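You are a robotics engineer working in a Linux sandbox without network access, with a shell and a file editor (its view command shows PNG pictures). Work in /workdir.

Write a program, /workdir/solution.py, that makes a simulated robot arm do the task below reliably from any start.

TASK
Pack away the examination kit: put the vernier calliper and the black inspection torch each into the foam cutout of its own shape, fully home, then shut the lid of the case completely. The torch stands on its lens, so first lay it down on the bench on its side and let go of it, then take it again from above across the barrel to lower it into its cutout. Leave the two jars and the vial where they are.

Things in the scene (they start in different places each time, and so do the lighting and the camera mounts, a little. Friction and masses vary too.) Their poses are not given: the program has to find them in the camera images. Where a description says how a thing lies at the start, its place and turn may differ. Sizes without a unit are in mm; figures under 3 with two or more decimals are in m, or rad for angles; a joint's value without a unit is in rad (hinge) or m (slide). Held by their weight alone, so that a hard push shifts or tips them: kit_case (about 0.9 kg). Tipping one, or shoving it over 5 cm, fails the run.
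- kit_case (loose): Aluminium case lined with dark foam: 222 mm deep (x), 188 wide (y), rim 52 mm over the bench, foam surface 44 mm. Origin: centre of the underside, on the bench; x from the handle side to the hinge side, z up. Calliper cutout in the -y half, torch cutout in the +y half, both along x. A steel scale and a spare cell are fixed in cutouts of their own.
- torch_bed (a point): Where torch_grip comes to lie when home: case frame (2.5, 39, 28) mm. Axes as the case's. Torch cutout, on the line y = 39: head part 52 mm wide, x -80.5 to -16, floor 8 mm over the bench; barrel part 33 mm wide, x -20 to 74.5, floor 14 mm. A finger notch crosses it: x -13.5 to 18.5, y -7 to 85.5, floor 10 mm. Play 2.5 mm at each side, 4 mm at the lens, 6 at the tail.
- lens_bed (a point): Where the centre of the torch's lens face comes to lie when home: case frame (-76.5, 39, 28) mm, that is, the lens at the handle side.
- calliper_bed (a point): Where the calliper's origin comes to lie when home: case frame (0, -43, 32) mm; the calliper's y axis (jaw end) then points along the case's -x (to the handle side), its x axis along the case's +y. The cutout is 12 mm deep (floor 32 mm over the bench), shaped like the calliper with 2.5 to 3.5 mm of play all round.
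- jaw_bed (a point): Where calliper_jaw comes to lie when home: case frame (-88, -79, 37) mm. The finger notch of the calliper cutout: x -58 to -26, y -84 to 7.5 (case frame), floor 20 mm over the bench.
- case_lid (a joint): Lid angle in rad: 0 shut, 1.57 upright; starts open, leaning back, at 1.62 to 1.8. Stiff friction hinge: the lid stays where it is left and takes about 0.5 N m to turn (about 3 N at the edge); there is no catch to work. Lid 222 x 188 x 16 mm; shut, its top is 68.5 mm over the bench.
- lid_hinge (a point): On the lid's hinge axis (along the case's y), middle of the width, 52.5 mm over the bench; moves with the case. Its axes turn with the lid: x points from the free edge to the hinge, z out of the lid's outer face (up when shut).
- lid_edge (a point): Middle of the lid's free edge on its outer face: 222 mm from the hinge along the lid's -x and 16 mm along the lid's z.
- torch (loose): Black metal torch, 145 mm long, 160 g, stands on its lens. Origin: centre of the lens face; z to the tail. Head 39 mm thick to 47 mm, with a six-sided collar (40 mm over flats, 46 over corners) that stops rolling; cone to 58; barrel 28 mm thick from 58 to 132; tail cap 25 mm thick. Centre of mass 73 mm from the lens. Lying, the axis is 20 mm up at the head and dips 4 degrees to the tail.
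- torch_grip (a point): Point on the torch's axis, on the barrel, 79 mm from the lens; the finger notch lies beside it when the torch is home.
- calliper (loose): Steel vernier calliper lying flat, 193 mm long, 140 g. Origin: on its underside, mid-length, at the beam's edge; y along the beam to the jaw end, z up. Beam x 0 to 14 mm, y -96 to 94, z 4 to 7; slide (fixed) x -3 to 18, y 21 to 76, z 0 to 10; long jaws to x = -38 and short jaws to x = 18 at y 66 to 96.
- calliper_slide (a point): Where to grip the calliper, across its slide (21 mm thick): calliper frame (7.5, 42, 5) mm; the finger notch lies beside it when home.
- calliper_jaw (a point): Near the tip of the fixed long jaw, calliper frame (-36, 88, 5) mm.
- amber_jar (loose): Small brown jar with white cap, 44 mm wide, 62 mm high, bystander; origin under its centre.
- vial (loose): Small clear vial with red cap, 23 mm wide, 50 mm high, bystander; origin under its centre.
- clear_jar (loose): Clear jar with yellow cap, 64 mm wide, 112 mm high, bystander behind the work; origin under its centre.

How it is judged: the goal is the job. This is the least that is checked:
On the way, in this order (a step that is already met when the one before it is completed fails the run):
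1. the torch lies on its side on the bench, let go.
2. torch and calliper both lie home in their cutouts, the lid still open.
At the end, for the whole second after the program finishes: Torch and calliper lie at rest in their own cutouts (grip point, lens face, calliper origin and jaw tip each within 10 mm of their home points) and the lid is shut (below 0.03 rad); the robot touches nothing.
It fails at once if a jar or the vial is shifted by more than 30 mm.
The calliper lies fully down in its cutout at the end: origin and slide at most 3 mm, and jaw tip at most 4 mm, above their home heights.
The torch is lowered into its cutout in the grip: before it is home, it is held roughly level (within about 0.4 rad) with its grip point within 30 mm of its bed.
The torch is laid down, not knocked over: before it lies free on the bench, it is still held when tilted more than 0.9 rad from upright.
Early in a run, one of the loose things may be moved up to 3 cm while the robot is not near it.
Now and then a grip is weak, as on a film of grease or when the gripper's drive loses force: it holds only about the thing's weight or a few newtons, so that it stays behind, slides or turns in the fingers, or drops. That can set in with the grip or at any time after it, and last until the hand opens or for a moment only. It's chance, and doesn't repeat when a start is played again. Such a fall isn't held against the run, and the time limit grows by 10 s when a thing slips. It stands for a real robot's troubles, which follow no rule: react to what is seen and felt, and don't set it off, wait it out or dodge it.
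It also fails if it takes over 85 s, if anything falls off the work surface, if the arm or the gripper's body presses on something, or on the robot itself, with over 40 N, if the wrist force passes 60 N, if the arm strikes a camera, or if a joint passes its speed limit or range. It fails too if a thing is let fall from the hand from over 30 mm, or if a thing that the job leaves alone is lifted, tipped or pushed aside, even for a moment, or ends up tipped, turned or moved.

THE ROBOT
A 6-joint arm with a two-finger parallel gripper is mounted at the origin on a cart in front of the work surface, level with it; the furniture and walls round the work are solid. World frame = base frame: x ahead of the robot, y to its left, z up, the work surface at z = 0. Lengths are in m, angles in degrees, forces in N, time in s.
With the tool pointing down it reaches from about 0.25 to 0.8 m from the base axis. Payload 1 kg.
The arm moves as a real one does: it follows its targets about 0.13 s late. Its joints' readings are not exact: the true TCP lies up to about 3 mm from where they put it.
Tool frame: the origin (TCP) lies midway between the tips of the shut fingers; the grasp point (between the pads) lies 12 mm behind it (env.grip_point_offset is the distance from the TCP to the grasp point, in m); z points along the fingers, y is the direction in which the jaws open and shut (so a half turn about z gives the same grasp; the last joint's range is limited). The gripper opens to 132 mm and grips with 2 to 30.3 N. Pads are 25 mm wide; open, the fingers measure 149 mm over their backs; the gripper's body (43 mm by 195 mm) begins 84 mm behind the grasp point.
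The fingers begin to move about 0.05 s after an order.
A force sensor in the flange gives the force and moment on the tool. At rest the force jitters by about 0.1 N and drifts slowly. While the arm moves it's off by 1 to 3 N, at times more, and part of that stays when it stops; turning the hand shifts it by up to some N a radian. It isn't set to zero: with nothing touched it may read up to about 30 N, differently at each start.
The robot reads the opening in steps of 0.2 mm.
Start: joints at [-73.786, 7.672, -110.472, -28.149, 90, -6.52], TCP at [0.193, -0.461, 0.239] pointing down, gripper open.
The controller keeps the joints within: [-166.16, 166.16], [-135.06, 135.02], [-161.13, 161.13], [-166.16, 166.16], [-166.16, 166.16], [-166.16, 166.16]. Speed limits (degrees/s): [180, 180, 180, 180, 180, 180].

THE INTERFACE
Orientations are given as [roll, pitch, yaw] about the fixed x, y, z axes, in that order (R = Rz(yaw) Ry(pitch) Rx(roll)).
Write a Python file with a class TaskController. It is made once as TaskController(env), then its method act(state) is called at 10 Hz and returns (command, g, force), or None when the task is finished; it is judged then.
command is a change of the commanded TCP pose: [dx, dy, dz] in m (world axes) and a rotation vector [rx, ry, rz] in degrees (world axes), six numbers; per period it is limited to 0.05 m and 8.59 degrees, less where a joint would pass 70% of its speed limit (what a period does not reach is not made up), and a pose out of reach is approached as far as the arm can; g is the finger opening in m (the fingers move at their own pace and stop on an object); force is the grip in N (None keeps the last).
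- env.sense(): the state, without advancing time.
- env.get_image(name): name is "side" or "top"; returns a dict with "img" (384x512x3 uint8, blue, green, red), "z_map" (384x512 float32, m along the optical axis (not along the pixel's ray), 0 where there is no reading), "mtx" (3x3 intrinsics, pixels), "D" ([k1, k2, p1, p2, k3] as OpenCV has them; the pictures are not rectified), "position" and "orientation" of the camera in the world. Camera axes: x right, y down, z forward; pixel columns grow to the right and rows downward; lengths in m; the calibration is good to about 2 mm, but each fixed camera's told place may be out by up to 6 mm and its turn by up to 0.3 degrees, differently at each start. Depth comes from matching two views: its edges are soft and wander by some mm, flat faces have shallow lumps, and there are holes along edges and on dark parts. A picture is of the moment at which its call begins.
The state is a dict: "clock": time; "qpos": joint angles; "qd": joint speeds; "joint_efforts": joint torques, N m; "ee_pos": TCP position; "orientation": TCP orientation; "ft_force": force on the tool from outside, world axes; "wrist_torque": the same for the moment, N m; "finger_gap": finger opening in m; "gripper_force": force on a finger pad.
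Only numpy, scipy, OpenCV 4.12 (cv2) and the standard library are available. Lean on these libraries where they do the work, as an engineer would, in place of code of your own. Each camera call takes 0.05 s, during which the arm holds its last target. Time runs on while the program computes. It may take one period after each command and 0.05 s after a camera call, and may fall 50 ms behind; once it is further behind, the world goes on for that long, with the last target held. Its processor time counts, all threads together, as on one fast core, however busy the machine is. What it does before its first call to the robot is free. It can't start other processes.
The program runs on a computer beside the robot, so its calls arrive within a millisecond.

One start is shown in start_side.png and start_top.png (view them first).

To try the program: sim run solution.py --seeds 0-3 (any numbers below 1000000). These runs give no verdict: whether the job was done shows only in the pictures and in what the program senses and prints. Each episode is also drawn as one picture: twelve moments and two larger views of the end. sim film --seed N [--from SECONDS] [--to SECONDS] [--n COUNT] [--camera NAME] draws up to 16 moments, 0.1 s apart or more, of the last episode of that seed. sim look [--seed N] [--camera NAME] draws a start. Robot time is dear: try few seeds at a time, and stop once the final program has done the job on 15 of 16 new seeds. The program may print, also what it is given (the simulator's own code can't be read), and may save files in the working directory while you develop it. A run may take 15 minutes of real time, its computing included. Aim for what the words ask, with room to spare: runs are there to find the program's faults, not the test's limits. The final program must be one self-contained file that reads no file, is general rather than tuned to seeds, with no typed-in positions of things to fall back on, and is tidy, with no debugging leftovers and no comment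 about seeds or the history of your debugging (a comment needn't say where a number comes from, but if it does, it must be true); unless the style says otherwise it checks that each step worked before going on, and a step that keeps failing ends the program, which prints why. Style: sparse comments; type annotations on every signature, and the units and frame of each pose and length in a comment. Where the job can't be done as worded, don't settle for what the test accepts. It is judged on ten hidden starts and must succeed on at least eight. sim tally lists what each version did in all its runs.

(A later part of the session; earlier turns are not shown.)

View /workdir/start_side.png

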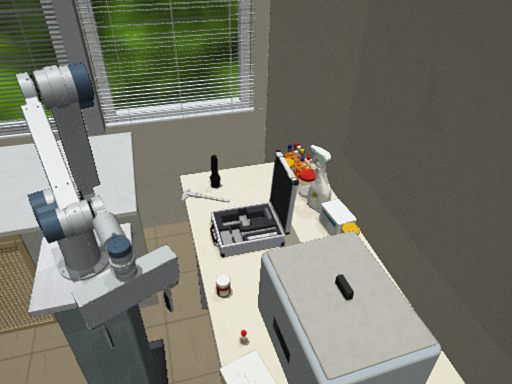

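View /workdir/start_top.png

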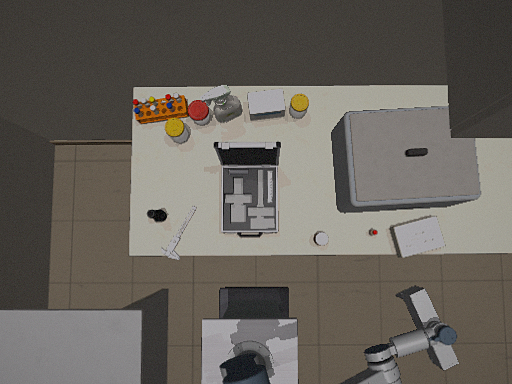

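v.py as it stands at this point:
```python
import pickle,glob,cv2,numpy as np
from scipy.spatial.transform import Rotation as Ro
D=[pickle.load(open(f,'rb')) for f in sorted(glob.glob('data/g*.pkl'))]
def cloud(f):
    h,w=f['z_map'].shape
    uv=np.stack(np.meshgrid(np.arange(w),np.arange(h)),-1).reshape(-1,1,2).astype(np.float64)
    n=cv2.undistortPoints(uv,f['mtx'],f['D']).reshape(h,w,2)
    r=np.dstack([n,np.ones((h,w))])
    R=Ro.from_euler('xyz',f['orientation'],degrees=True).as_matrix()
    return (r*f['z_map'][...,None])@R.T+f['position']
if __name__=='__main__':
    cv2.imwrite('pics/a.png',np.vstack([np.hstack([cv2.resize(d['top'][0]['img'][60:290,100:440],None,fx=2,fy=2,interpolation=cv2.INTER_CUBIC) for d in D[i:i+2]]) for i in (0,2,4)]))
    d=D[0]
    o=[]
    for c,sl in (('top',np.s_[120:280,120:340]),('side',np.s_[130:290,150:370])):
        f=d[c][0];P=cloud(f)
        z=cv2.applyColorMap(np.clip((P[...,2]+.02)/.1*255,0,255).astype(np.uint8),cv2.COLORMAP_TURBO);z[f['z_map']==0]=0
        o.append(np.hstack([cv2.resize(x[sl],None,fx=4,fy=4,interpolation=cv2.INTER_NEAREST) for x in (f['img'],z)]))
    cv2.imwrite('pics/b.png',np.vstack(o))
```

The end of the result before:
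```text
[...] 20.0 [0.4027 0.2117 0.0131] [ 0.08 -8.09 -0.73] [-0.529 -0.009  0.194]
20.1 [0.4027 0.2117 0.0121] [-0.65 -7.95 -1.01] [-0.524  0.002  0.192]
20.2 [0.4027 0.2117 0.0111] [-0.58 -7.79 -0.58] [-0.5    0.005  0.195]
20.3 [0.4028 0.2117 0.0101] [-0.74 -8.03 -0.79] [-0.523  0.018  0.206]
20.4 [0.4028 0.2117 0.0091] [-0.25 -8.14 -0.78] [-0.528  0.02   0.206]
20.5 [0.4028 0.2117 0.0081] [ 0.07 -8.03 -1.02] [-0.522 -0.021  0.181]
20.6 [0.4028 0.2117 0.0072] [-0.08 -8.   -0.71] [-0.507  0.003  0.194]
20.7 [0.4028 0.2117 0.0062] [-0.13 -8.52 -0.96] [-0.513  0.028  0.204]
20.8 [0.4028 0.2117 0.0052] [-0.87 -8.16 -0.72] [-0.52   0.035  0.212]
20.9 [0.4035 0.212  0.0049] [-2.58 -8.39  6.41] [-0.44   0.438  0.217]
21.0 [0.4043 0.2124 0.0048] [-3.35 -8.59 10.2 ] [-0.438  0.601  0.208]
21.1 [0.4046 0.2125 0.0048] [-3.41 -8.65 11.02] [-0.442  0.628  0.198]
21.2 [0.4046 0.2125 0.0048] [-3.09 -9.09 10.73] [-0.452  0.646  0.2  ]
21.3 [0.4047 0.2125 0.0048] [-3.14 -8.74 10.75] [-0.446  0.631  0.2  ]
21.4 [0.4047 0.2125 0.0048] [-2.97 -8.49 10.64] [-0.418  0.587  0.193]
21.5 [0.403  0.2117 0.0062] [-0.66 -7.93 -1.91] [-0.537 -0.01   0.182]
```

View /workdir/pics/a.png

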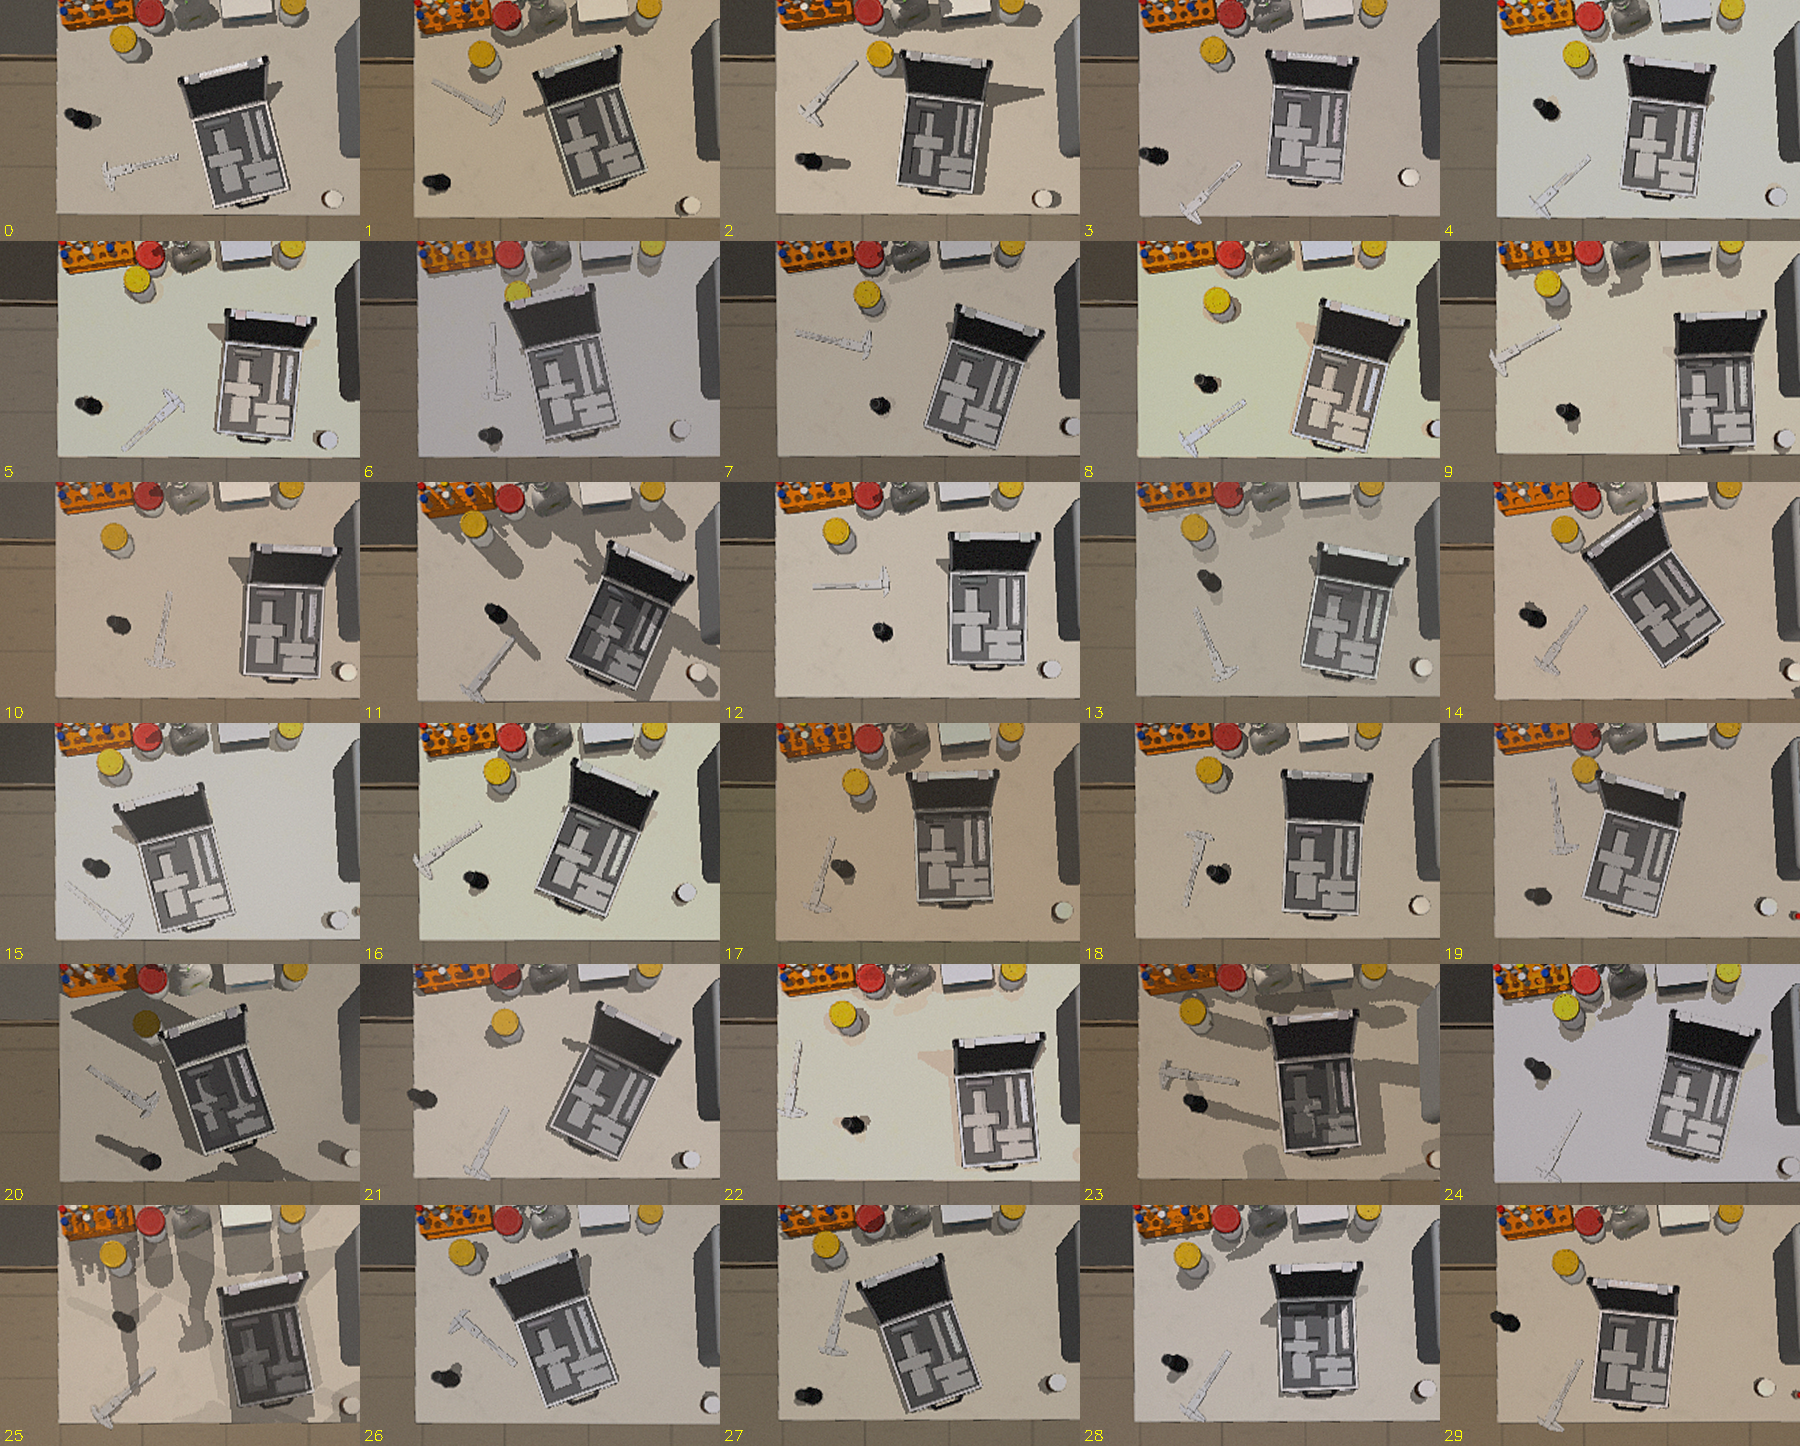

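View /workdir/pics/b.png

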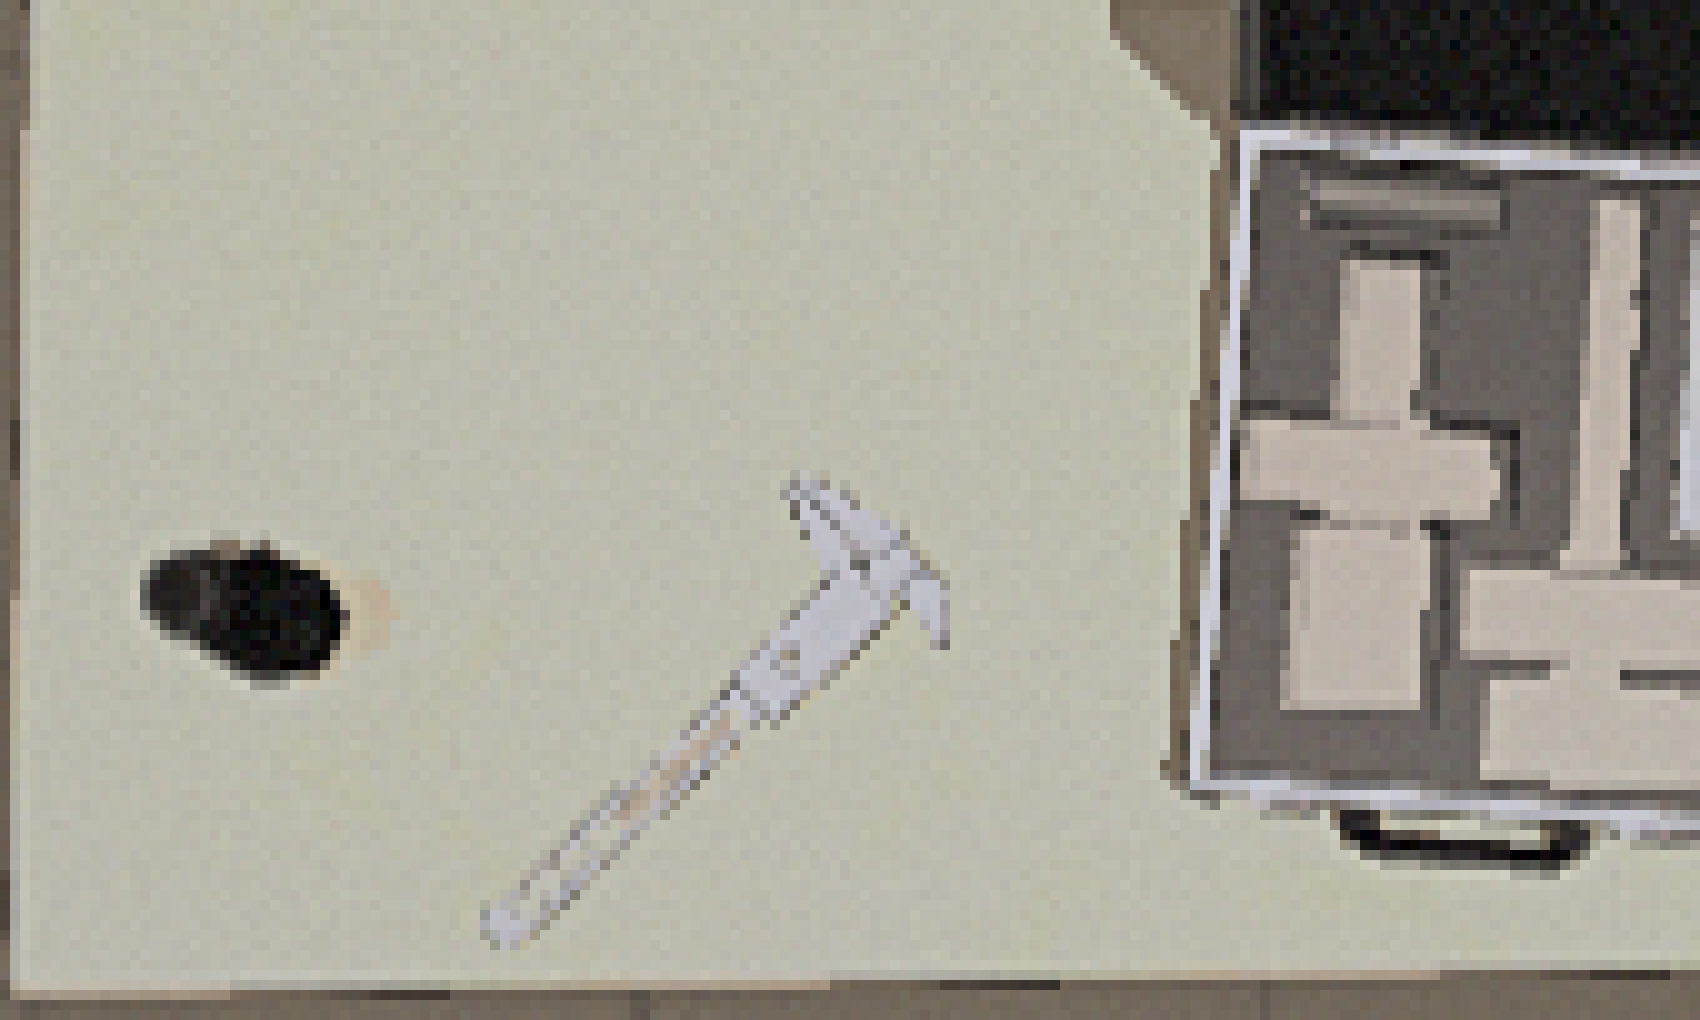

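```bash
cd /workdir; cat > p1.py <<'E'
from v import *
import time
def proj(f,P):
    R=Ro.from_euler('xyz',f['orientation'],degrees=True).as_matrix()
    c=(P-f['position'])@R; n=c[...,:2]/c[...,2:]
    n=n*(1+f['D'][0]*(n**2).sum(-1,keepdims=True))
    return (n*f['mtx'][0,0]+f['mtx'][:2,2]).astype(np.float32)
RES=.002
X,Y=np.meshgrid(np.arange(.28,.88,RES),np.arange(-.4,.56,RES))
POLY=np.array([(0,-96),(14,-96),(14,21),(18,21),(18,76),(32,80),(32,84),(18,92),(14,96),(-20,94),(-38,88),(-38,82),(-20,72),(-3,68),(-3,21),(0,21)],float)*1e-3
def outline(poly,step=.004):
    P=[];N=[]
    for a,b in zip(poly,np.roll(poly,-1,0)):
        L=np.linalg.norm(b-a);n=max(1,round(L/step));t=(b-a)/L
        P+=[a+(b-a)*(i+.5)/n for i in range(n)];N+=[(t[1],-t[0])]*n
    return np.array(P),np.array(N)
def r2(a): return np.array([[np.cos(a),-np.sin(a)],[np.sin(a),np.cos(a)]])
def find(d):
    f=d['top'][0];img=np.mean([g['img'] for g in d['top']],0).astype(np.float32)
    o=cv2.remap(np.log(img+10),proj(f,np.dstack([X,Y,X*0+.007])),None,cv2.INTER_LINEAR)
    gx=cv2.Sobel(o,-1,1,0)/8;gy=cv2.Sobel(o,-1,0,1)/8
    a=cv2.GaussianBlur((gx*gx-gy*gy).sum(2),(0,0),.8);b=cv2.GaussianBlur((2*gx*gy).sum(2),(0,0),.8)
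    m=np.hypot(a,b)+.025**2;a/=m;b/=m
    P,N=outline(POLY);best=(-1,)
    A=np.pad(np.dstack([a,b]),((55,55),(55,55),(0,0)))
    for yaw in np.radians(np.arange(0,360,3)):
        k=np.zeros((111,111,2),np.float32);p=np.round(P@r2(yaw).T/RES).astype(int)+55;an=2*(np.arctan2(N[:,1],N[:,0])+yaw)
        np.add.at(k,(p[:,1],p[:,0]),np.c_[np.cos(an),np.sin(an)]/len(P))
        s=cv2.matchTemplate(A,k,cv2.TM_CCORR)
        s[(X>.76)|(Y<.1)]=0
        _,v,_,l=cv2.minMaxLoc(s)
        if v>best[0]: best=(v,X[l[1],l[0]],Y[l[1],l[0]],yaw)
    return best,img
if __name__=='__main__':
    T=[];res=[]
    for i,d in enumerate(D):
        t=time.time();b,img=find(d);print(i,np.round(b,3),round(time.time()-t,2));res.append(b)
        u,v=np.meshgrid(np.arange(-.06,.06,.00067),np.arange(.115,-.115,-.00067))
        W=np.dstack([u,v])@r2(b[3]).T+b[1:3]
        T.append(cv2.remap(img,proj(d['top'][0],np.dstack([W,u*0+.007])),None,cv2.INTER_CUBIC))
    pickle.dump(res,open('data/cal.pkl','wb'))
    cv2.imwrite('pics/a.png',np.vstack([np.hstack(T[i:i+10]) for i in (0,10,20)]))
E
python3 p1.py
```

View /workdir/pics/a.png

```text
0 [0.625 0.758 0.48  3.194] 1.26
1 [0.595 0.754 0.488 3.142] 1.25
2 [0.617 0.758 0.482 3.194] 1.22
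3 [0.65  0.756 0.476 3.194] 1.23
4 [0.64  0.756 0.48  3.142] 1.24
5 [0.64  0.752 0.478 3.142] 1.26
6 [0.623 0.752 0.48  3.194] 1.21
7 [0.631 0.758 0.48  3.194] 1.25
8 [0.641 0.75  0.478 3.142] 1.27
9 [0.628 0.756 0.482 3.142] 1.23
10 [0.617 0.756 0.484 3.142] 1.23
11 [0.641 0.744 0.48  3.142] 1.27
12 [0.635 0.756 0.484 3.142] 1.3
13 [0.59  0.748 0.506 0.   ] 1.31
14 [0.698 0.756 0.11  0.628] 1.34
15 [0.667 0.452 0.16  1.833] 1.31
16 [0.661 0.75  0.476 3.142] 1.33
17 [0.621 0.754 0.484 3.142] 1.39
18 [0.617 0.746 0.484 3.194] 1.25
19 [0.605 0.754 0.488 3.142] 1.24
20 [0.646 0.756 0.472 3.194] 1.25
21 [0.574 0.45  0.218 1.1  ] 1.31
22 [0.603 0.748 0.504 6.231] 1.29
23 [0.662 0.756 0.476 3.142] 1.31
24 [0.616 0.752 0.488 3.142] 1.32
25 [0.661 0.746 0.472 3.142] 1.32
26 [0.622 0.75  0.484 3.142] 1.3
27 [0.702 0.46  0.102 1.937] 1.3
28 [0.612 0.744 0.488 3.194] 1.31
29 [0.629 0.752 0.48  3.142] 1.29
[ WARN:0@38.971] global loadsave.cpp:1063 imwrite_ Unsupported depth image for selected encoder is fallbacked to CV_8U.
```

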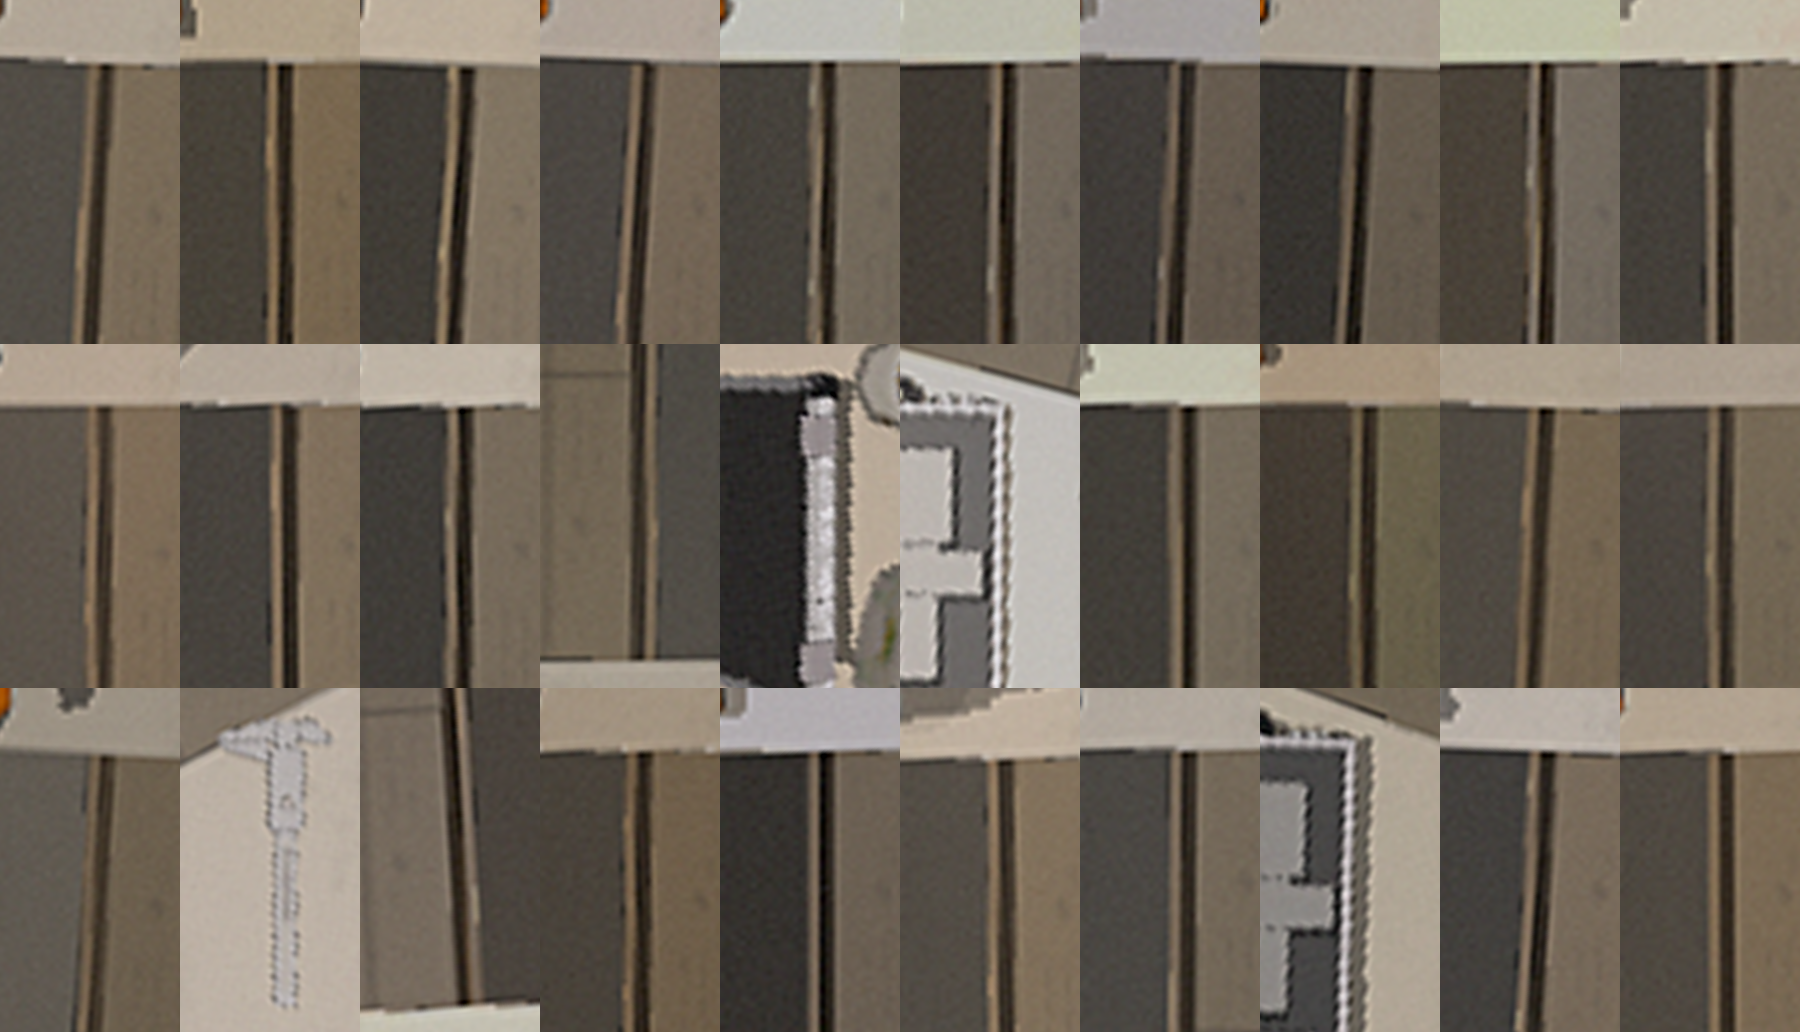

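```bash
cd /workdir; cat > p2.py <<'E'
from p1 import *
T=[]
for i in (3,6,11,13,15,17,20,22,23,24,25,28):
    d=D[i];img=np.mean([g['img'] for g in d['top']],0).astype(np.float32)[135:275,115:245]
    L=np.log(img+10);ch=cv2.GaussianBlur(L[...,0]-.5*(L[...,1]+L[...,2]),(0,0),.7)
    ch=ch-cv2.medianBlur(np.clip(ch*300+160,0,255).astype(np.uint8),21)/300+160/300
    g=L.mean(2);bh=cv2.morphologyEx(g,cv2.MORPH_BLACKHAT,np.ones((3,3)))
    t=np.hstack([img,np.dstack([ch*900+100]*3),np.dstack([bh*1000]*3)])
    T.append(cv2.resize(np.clip(t,0,255).astype(np.uint8),None,fx=2.3,fy=2.3,interpolation=cv2.INTER_CUBIC))
cv2.imwrite('pics/a.png',np.vstack([np.hstack(T[i:i+2]) for i in range(0,12,2)]))
E
python3 p2.py
```

View /workdir/pics/a.png

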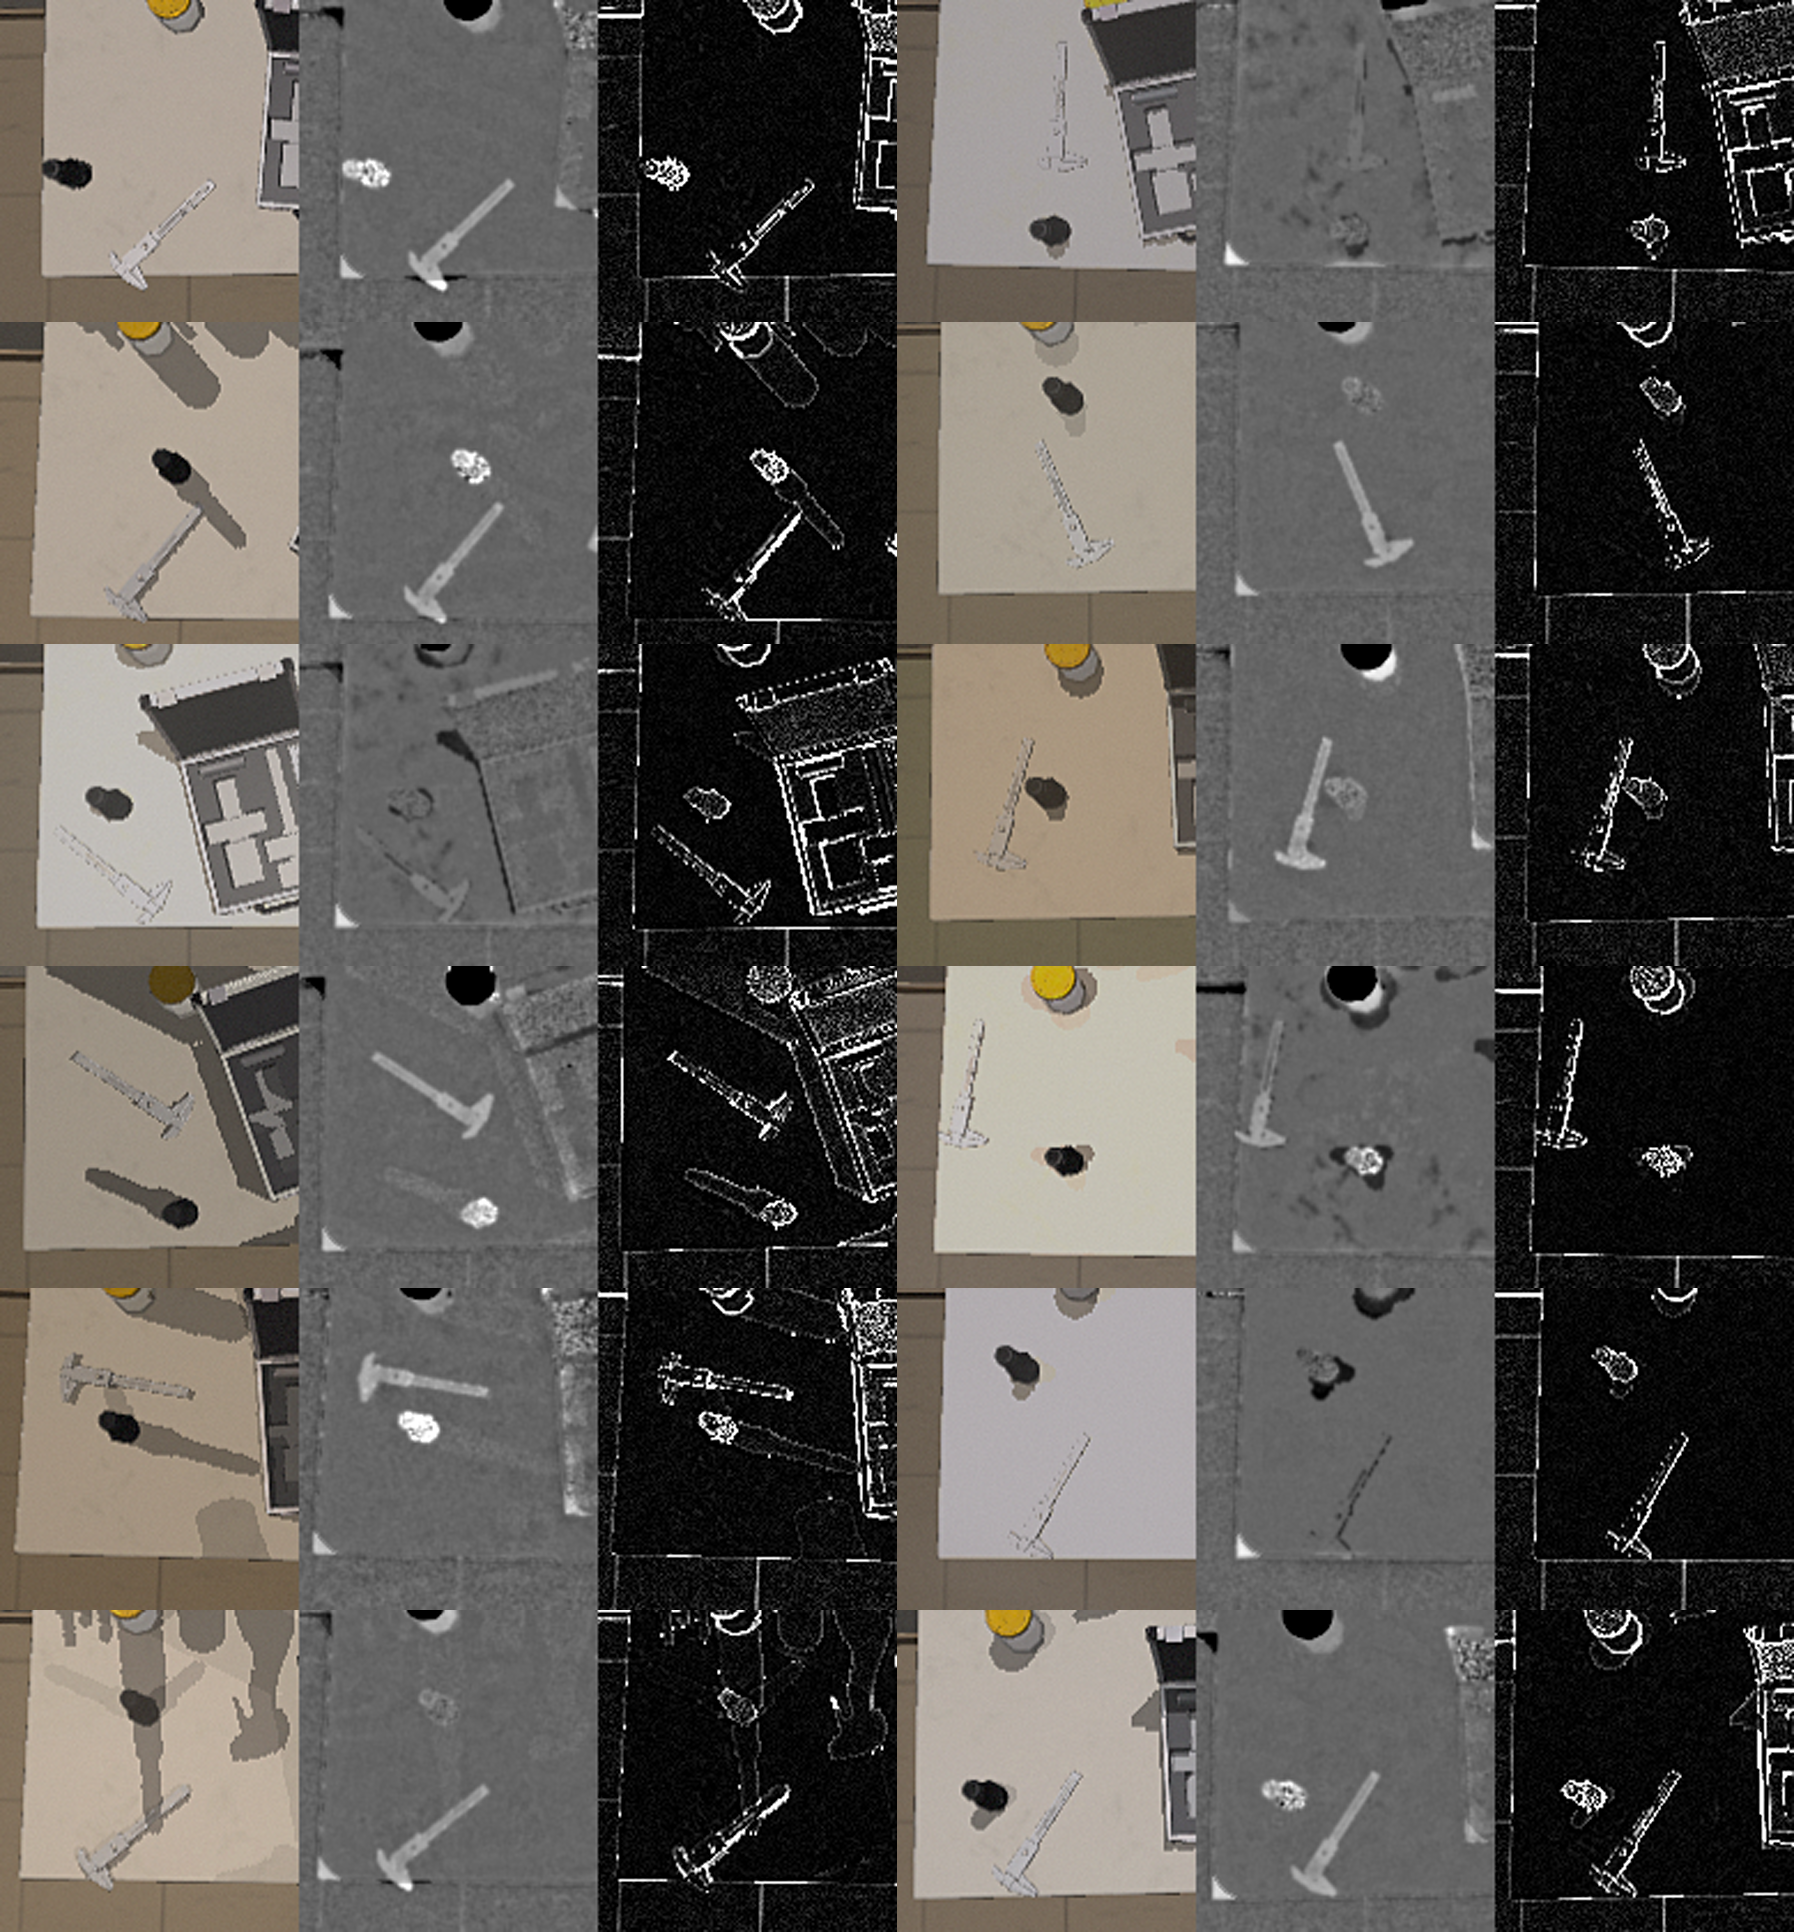

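```bash
cd /workdir; cat > p3.py <<'E'
from p1 import *
from scipy.optimize import minimize
from scipy.ndimage import map_coordinates as mc
def samp(f,im,xy,z):
    uv=proj(f,np.concatenate([xy,np.broadcast_to(z,xy.shape[:-1])[...,None]],-1));return mc(im,[uv[...,1],uv[...,0]],order=1)
def nm(fn,p0,st):
    st=np.array(st);r=minimize(lambda u:-fn(p0+u*st),np.zeros(len(st)),method='Nelder-Mead',options=dict(initial_simplex=np.vstack([np.zeros(len(st)),np.eye(len(st))]),xatol=.02,fatol=1e9));return p0+r.x*st,-r.fun
CS=[];KS=[]
for i,d in enumerate(D):
    f=d['top'][0];img=np.mean([g['img'] for g in d['top']],0).astype(np.float32)
    P=cloud(f);ok=f['z_map']>0;z=cv2.medianBlur(np.where(ok,P[...,2],-1).astype(np.float32),5)
    b=(abs(z)<.015)&(P[...,0]>.3)&ok;co=np.linalg.lstsq(np.c_[P[b][:,:2]-[.55,0],np.ones(b.sum())],P[b][:,2],rcond=None)[0]
    z-=co[2]
    m=cv2.morphologyEx(((z>.008)&(z<.065)).astype(np.uint8),cv2.MORPH_OPEN,np.ones((9,9)))
    n,lab,st,_=cv2.connectedComponentsWithStats(m);k=1+st[1:,4].argmax()
    pts=P[(lab==k)&ok&(z>.03)][:,:2].astype(np.float32);c,(w,h),a=cv2.minAreaRect(pts);a=np.radians(a+(90 if w<h else 0));a=(a+np.pi/2)%np.pi-np.pi/2
    RP,RN=outline(np.array([(-1,-1),(1,-1),(1,1),(-1,1)])*[.108,.091]);g=img.mean(2);gb=cv2.GaussianBlur(g,(0,0),1.2)
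    def sc(p,im,o): R=r2(p[2]).T;return (samp(f,im,RP@R+p[:2],.052)-samp(f,im,(RP-o*RN)@R+p[:2],.052)).mean()
    p,_=nm(lambda p:sc(p,gb,.008),np.r_[c,a],[.005,.005,.04]);p,v=nm(lambda p:sc(p,g,.005),p,[.001,.001,.01])
    U=np.dstack(np.meshgrid(np.arange(-.14,.12,.0005),np.arange(.11,-.11,-.0005)))
    CS.append([samp(f,g,U@r2(p[2]).T+p[:2],zz) for zz in(.052,.044)])
    L=np.log(img+10);ch=L[...,0]-.5*(L[...,1]+L[...,2]);bh=cv2.morphologyEx(L.mean(2),cv2.MORPH_BLACKHAT,np.ones((3,3)))
    bench=cv2.erode((abs(z)<.018).astype(np.uint8),np.ones((3,3)));ch=np.clip(ch-np.median(ch[bench>0]),0,.15)*bench;bh=np.minimum(bh,.15)*bench
    A=np.dstack([samp(f,im,np.dstack([X,Y]),.007) for im in(ch,bh)]).astype(np.float32)
    best=(-1,)
    for yaw in np.radians(np.arange(0,360,5)):
        k=np.zeros((121,121),np.float32);cv2.fillPoly(k,[np.round((POLY@r2(yaw).T/RES+60)*16).astype(np.int32)],1,shift=4)
        k1=cv2.GaussianBlur(k,(0,0),1.5)-cv2.GaussianBlur(k,(0,0),6)
        s=cv2.filter2D(A.sum(2),-1,k1,borderType=0)
        _,vv,_,l=cv2.minMaxLoc(s)
        if vv>best[0]: best=(vv,X[l[1],l[0]],Y[l[1],l[0]],yaw)
    CP,CN=outline(POLY,.003)
    def s2(q): R=r2(q[2]).T;return (samp(f,ch,(CP-.002*CN)@R+q[:2],.007)-samp(f,ch,(CP+.002*CN)@R+q[:2],.007)+.5*samp(f,bh,CP@R+q[:2],.007)).mean()
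    q,vv=nm(s2,np.array(best[1:]),[.002,.002,.03])
    print(i,np.degrees(co[:2]).round(2),co[2].round(4),np.round([w,h],3),(p-np.r_[c,a]).round(3),p.round(3),round(v),np.round(best,3),q.round(3),round(vv,3))
    U=np.dstack(np.meshgrid(np.arange(-.06,.06,.00025),np.arange(.11,-.11,-.00025)))
    KS.append([samp(f,im,U@r2(q[2]).T+q[:2],.007) for im in(ch,bh)])
k=np.mean(KS,0);k=np.hstack([x/x.max()*255 for x in k]);k=np.dstack([k]*3).astype(np.uint8)
for x in range(0,960,40): k[:,x,2]=150
for y in range(0,880,40): k[y,:,2]=150
cv2.imwrite('pics/a.png',k)
c=np.mean(CS,0);cv2.imwrite('pics/b.png',cv2.resize(c[1],None,fx=2,fy=2).astype(np.uint8))
print(c[0][:60,200:400].mean(1).round(),c[0][-60:,200:400].mean(1).round(),c[0][100:200,40:90].mean(0).round(),c[0][230:260,-45:].mean(0).round())
E
python3 p3.py
```

View /workdir/pics/a.png

View /workdir/pics/b.png

```text
0 [0.02 0.03] 0.0041 [0.238 0.19 ] [-0.002  0.002 -0.013] [ 0.511 -0.048  0.248] 113 [42.314  0.48   0.196  0.262] [0.48  0.197 0.248] 0.089
1 [0.14 0.23] -0.0038 [0.229 0.198] [-0.004 -0.002  0.032] [ 0.548 -0.042  0.31 ] 83 [40.619  0.658  0.28   2.618] [0.661 0.281 2.651] 0.098
2 [0.25 0.13] 0.001 [0.192 0.231] [-0.     0.002  0.007] [ 0.537  0.001 -0.119] 121 [41.067  0.67   0.266  0.873] [0.673 0.269 0.829] 0.089
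3 [ 0.23 -0.22] 0.0017 [0.191 0.23 ] [-0.    -0.001 -0.018] [ 0.561 -0.02  -0.084] 98 [36.87   0.424  0.214  0.785] [0.425 0.215 0.76 ] 0.073
4 [-0.01  0.08] -0.0054 [0.188 0.231] [-0.002  0.001 -0.002] [ 0.529 -0.006 -0.116] 86 [28.248  0.44   0.24   0.698] [0.438 0.242 0.748] 0.071
5 [ 0.07 -0.03] 0.0031 [0.19  0.224] [-0.     0.002 -0.009] [ 0.521 -0.095 -0.1  ] 88 [40.698  0.446  0.176  3.84 ] [0.447 0.177 3.879] 0.107
6 [ 0.29 -0.11] 0.0022 [0.236 0.192] [-0.001 -0.002  0.019] [0.532 0.018 0.219] 75 [20.14   0.6    0.208  1.571] [0.599 0.212 1.566] 0.048
7 [0.27 0.04] 0.002 [0.191 0.231] [-0.001  0.002 -0.013] [ 0.513 -0.082 -0.305] 87 [39.995  0.656  0.266  2.88 ] [0.658 0.266 2.924] 0.093
8 [ 0.11 -0.02] 0.0039 [0.194 0.232] [-0.001  0.001  0.005] [ 0.502 -0.096 -0.246] 100 [45.148  0.44   0.21   0.611] [0.44  0.212 0.611] 0.112
9 [ 0.19 -0.06] -0.0041 [0.233 0.194] [-0.002  0.001  0.024] [ 0.498 -0.136  0.036] 86 [35.537  0.634  0.326  0.524] [0.635 0.33  0.507] 0.079
10 [0.1  0.23] -0.0025 [0.189 0.235] [-0.003  0.001  0.005] [ 0.524 -0.155 -0.047] 94 [41.2    0.532  0.134  1.396] [0.531 0.135 1.396] 0.096
11 [ 0.05 -0.01] -0.0019 [0.197 0.225] [-0.    -0.     0.005] [ 0.519 -0.094 -0.416] 87 [32.66   0.436  0.214  0.873] [0.437 0.217 0.903] 0.079
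12 [0.42 0.1 ] -0.0052 [0.191 0.234] [-0.001  0.002 -0.006] [ 0.555 -0.117 -0.007] 90 [40.714  0.646  0.222  3.142] [0.649 0.223 3.171] 0.085
13 [ 0.22 -0.03] 0.006 [0.193 0.228] [0.002 0.    0.023] [ 0.533 -0.113 -0.178] 96 [41.266  0.498  0.218  2.007] [0.499 0.22  1.964] 0.089
14 [ 0.34 -0.01] -0.0052 [0.236 0.197] [-0.006 -0.002 -0.05 ] [ 0.579 -0.018  0.627] 104 [41.303  0.51   0.234  0.96 ] [0.508 0.235 0.949] 0.101
15 [-0.03  0.12] 0.004 [0.231 0.194] [ 0.001 -0.003  0.004] [0.507 0.08  0.251] 90 [18.073  0.448  0.304  2.531] [0.446 0.306 2.47 ] 0.054
16 [ 0.32 -0.21] -0.0057 [0.194 0.239] [ 0.    -0.001 -0.007] [ 0.553 -0.019 -0.388] 95 [33.162  0.586  0.32   0.611] [0.589 0.323 0.6  ] 0.07
17 [0.09 0.01] 0.0059 [0.226 0.194] [0.    0.    0.019] [ 0.566 -0.033  0.033] 68 [42.347  0.52   0.286  1.309] [0.522 0.287 1.302] 0.087
18 [0.1  0.15] 0.0027 [0.192 0.229] [-0.004  0.001 -0.01 ] [ 0.534 -0.054 -0.047] 85 [42.7    0.536  0.27   4.451] [0.536 0.272 4.471] 0.09
19 [0.21 0.07] 0.0006 [0.193 0.23 ] [-0.003 -0.001 -0.008] [ 0.544  0.071 -0.257] 90 [38.357  0.668  0.25   1.745] [0.668 0.25  1.702] 0.089
20 [ 0.01 -0.25] 0.0065 [0.23  0.192] [-0.    -0.001 -0.007] [ 0.556 -0.015  0.325] 96 [38.403  0.594  0.246  2.531] [0.593 0.244 2.554] 0.095
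21 [0.25 0.1 ] 0.0066 [0.197 0.229] [-0.001 -0.001 -0.004] [ 0.551 -0.059 -0.45 ] 91 [30.873  0.456  0.218  1.134] [0.453 0.22  1.098] 0.084
22 [0.13 0.02] 0.0032 [0.23  0.191] [0.001 0.003 0.031] [ 0.511 -0.139  0.086] 105 [32.7    0.614  0.354  1.396] [0.613 0.359 1.421] 0.071
23 [0.26 0.01] 0.0006 [0.229 0.198] [-0.002  0.002  0.021] [ 0.547 -0.044  0.093] 91 [37.391  0.612  0.252  6.109] [0.612 0.255 6.132] 0.091
24 [0.11 0.09] -0.0033 [0.189 0.235] [-0.003 -0.    -0.035] [ 0.542 -0.082 -0.229] 76 [15.982  0.814  0.32   0.175] [0.813 0.324 0.252] 0.018
25 [-0.06 -0.09] 0.0026 [0.225 0.193] [-0.001  0.     0.006] [ 0.521 -0.115  0.194] 61 [26.811  0.422  0.226  0.698] [0.424 0.232 0.716] 0.073
26 [0.02 0.06] 0.0068 [0.231 0.194] [ 0.    -0.001 -0.004] [0.529 0.032 0.346] 96 [38.419  0.556  0.236  5.585] [0.557 0.239 5.588] 0.088
27 [ 0.04 -0.2 ] -0.0009 [0.229 0.192] [-0.003 -0.004  0.009] [0.518 0.021 0.338] 95 [41.811  0.618  0.248  1.309] [0.619 0.249 1.335] 0.094
28 [0.17 0.05] 0.0011 [0.232 0.197] [-0.001  0.    -0.015] [ 0.547 -0.043  0.035] 97 [37.201  0.454  0.222  0.96 ] [0.451 0.224 0.994] 0.083
29 [0.03 0.06] -0.0057 [0.194 0.237] [ 0.002  0.    -0.027] [ 0.512  0.063 -0.099] 94 [35.435  0.43   0.234  1.047] [0.426 0.237 1.097] 0.082
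[167. 167. 167. 167. 167. 167. 167. 167. 166. 166. 165. 164. 163. 162.
 161. 159. 158. 156. 155. 153. 152. 151. 149. 147. 145. 143. 140. 136.
 133. 132. 132. 134. 139. 147. 157. 168. 178. 186. 192. 194. 192. 186.
 175. 160. 143. 124. 105.  90.  78.  70.  67.  67.  69.  72.  75.  79.
  82.  85.  88.  90.] [ 81.  80.  79.  78.  77.  76.  75.  74.  73.  73.  74.  78.  86.  97.
 111. 127. 145. 161. 175. 186. 192. 194. 192. 186. 178. 169. 160. 151.
 145. 142. 141. 143. 146. 150. 154. 157. 159. 161. 161. 162. 163. 163.
 163. 163. 163. 163. 163. 163. 163. 163. 163. 163. 163. 163. 163. 163.
 163. 163. 163. 163.] [ 88.  90.  93.  97. 100. 103. 106. 107. 108. 108. 107. 105. 103. 101.
 100. 102. 106. 112. 121. 132. 144. 156. 166. 175. 181. 184. 184. 180.
 174. 165. 154. 143. 132. 122. 112. 104.  97.  91.  86.  83.  81.  80.
  80.  81.  82.  83.  84.  85.  85.  85.] [ 71.  71.  70.  69.  68.  66.  64.  62.  61.  62.  65.  72.  83.  97.
 112. 128. 142. 154. 163. 167. 168. 166. 163. 158. 151. 143. 135. 128.
 120. 112. 105.  97.  90.  83.  75.  68.  62.  56.  51.  47.  43.  40.
  37.  35.  33.]
```

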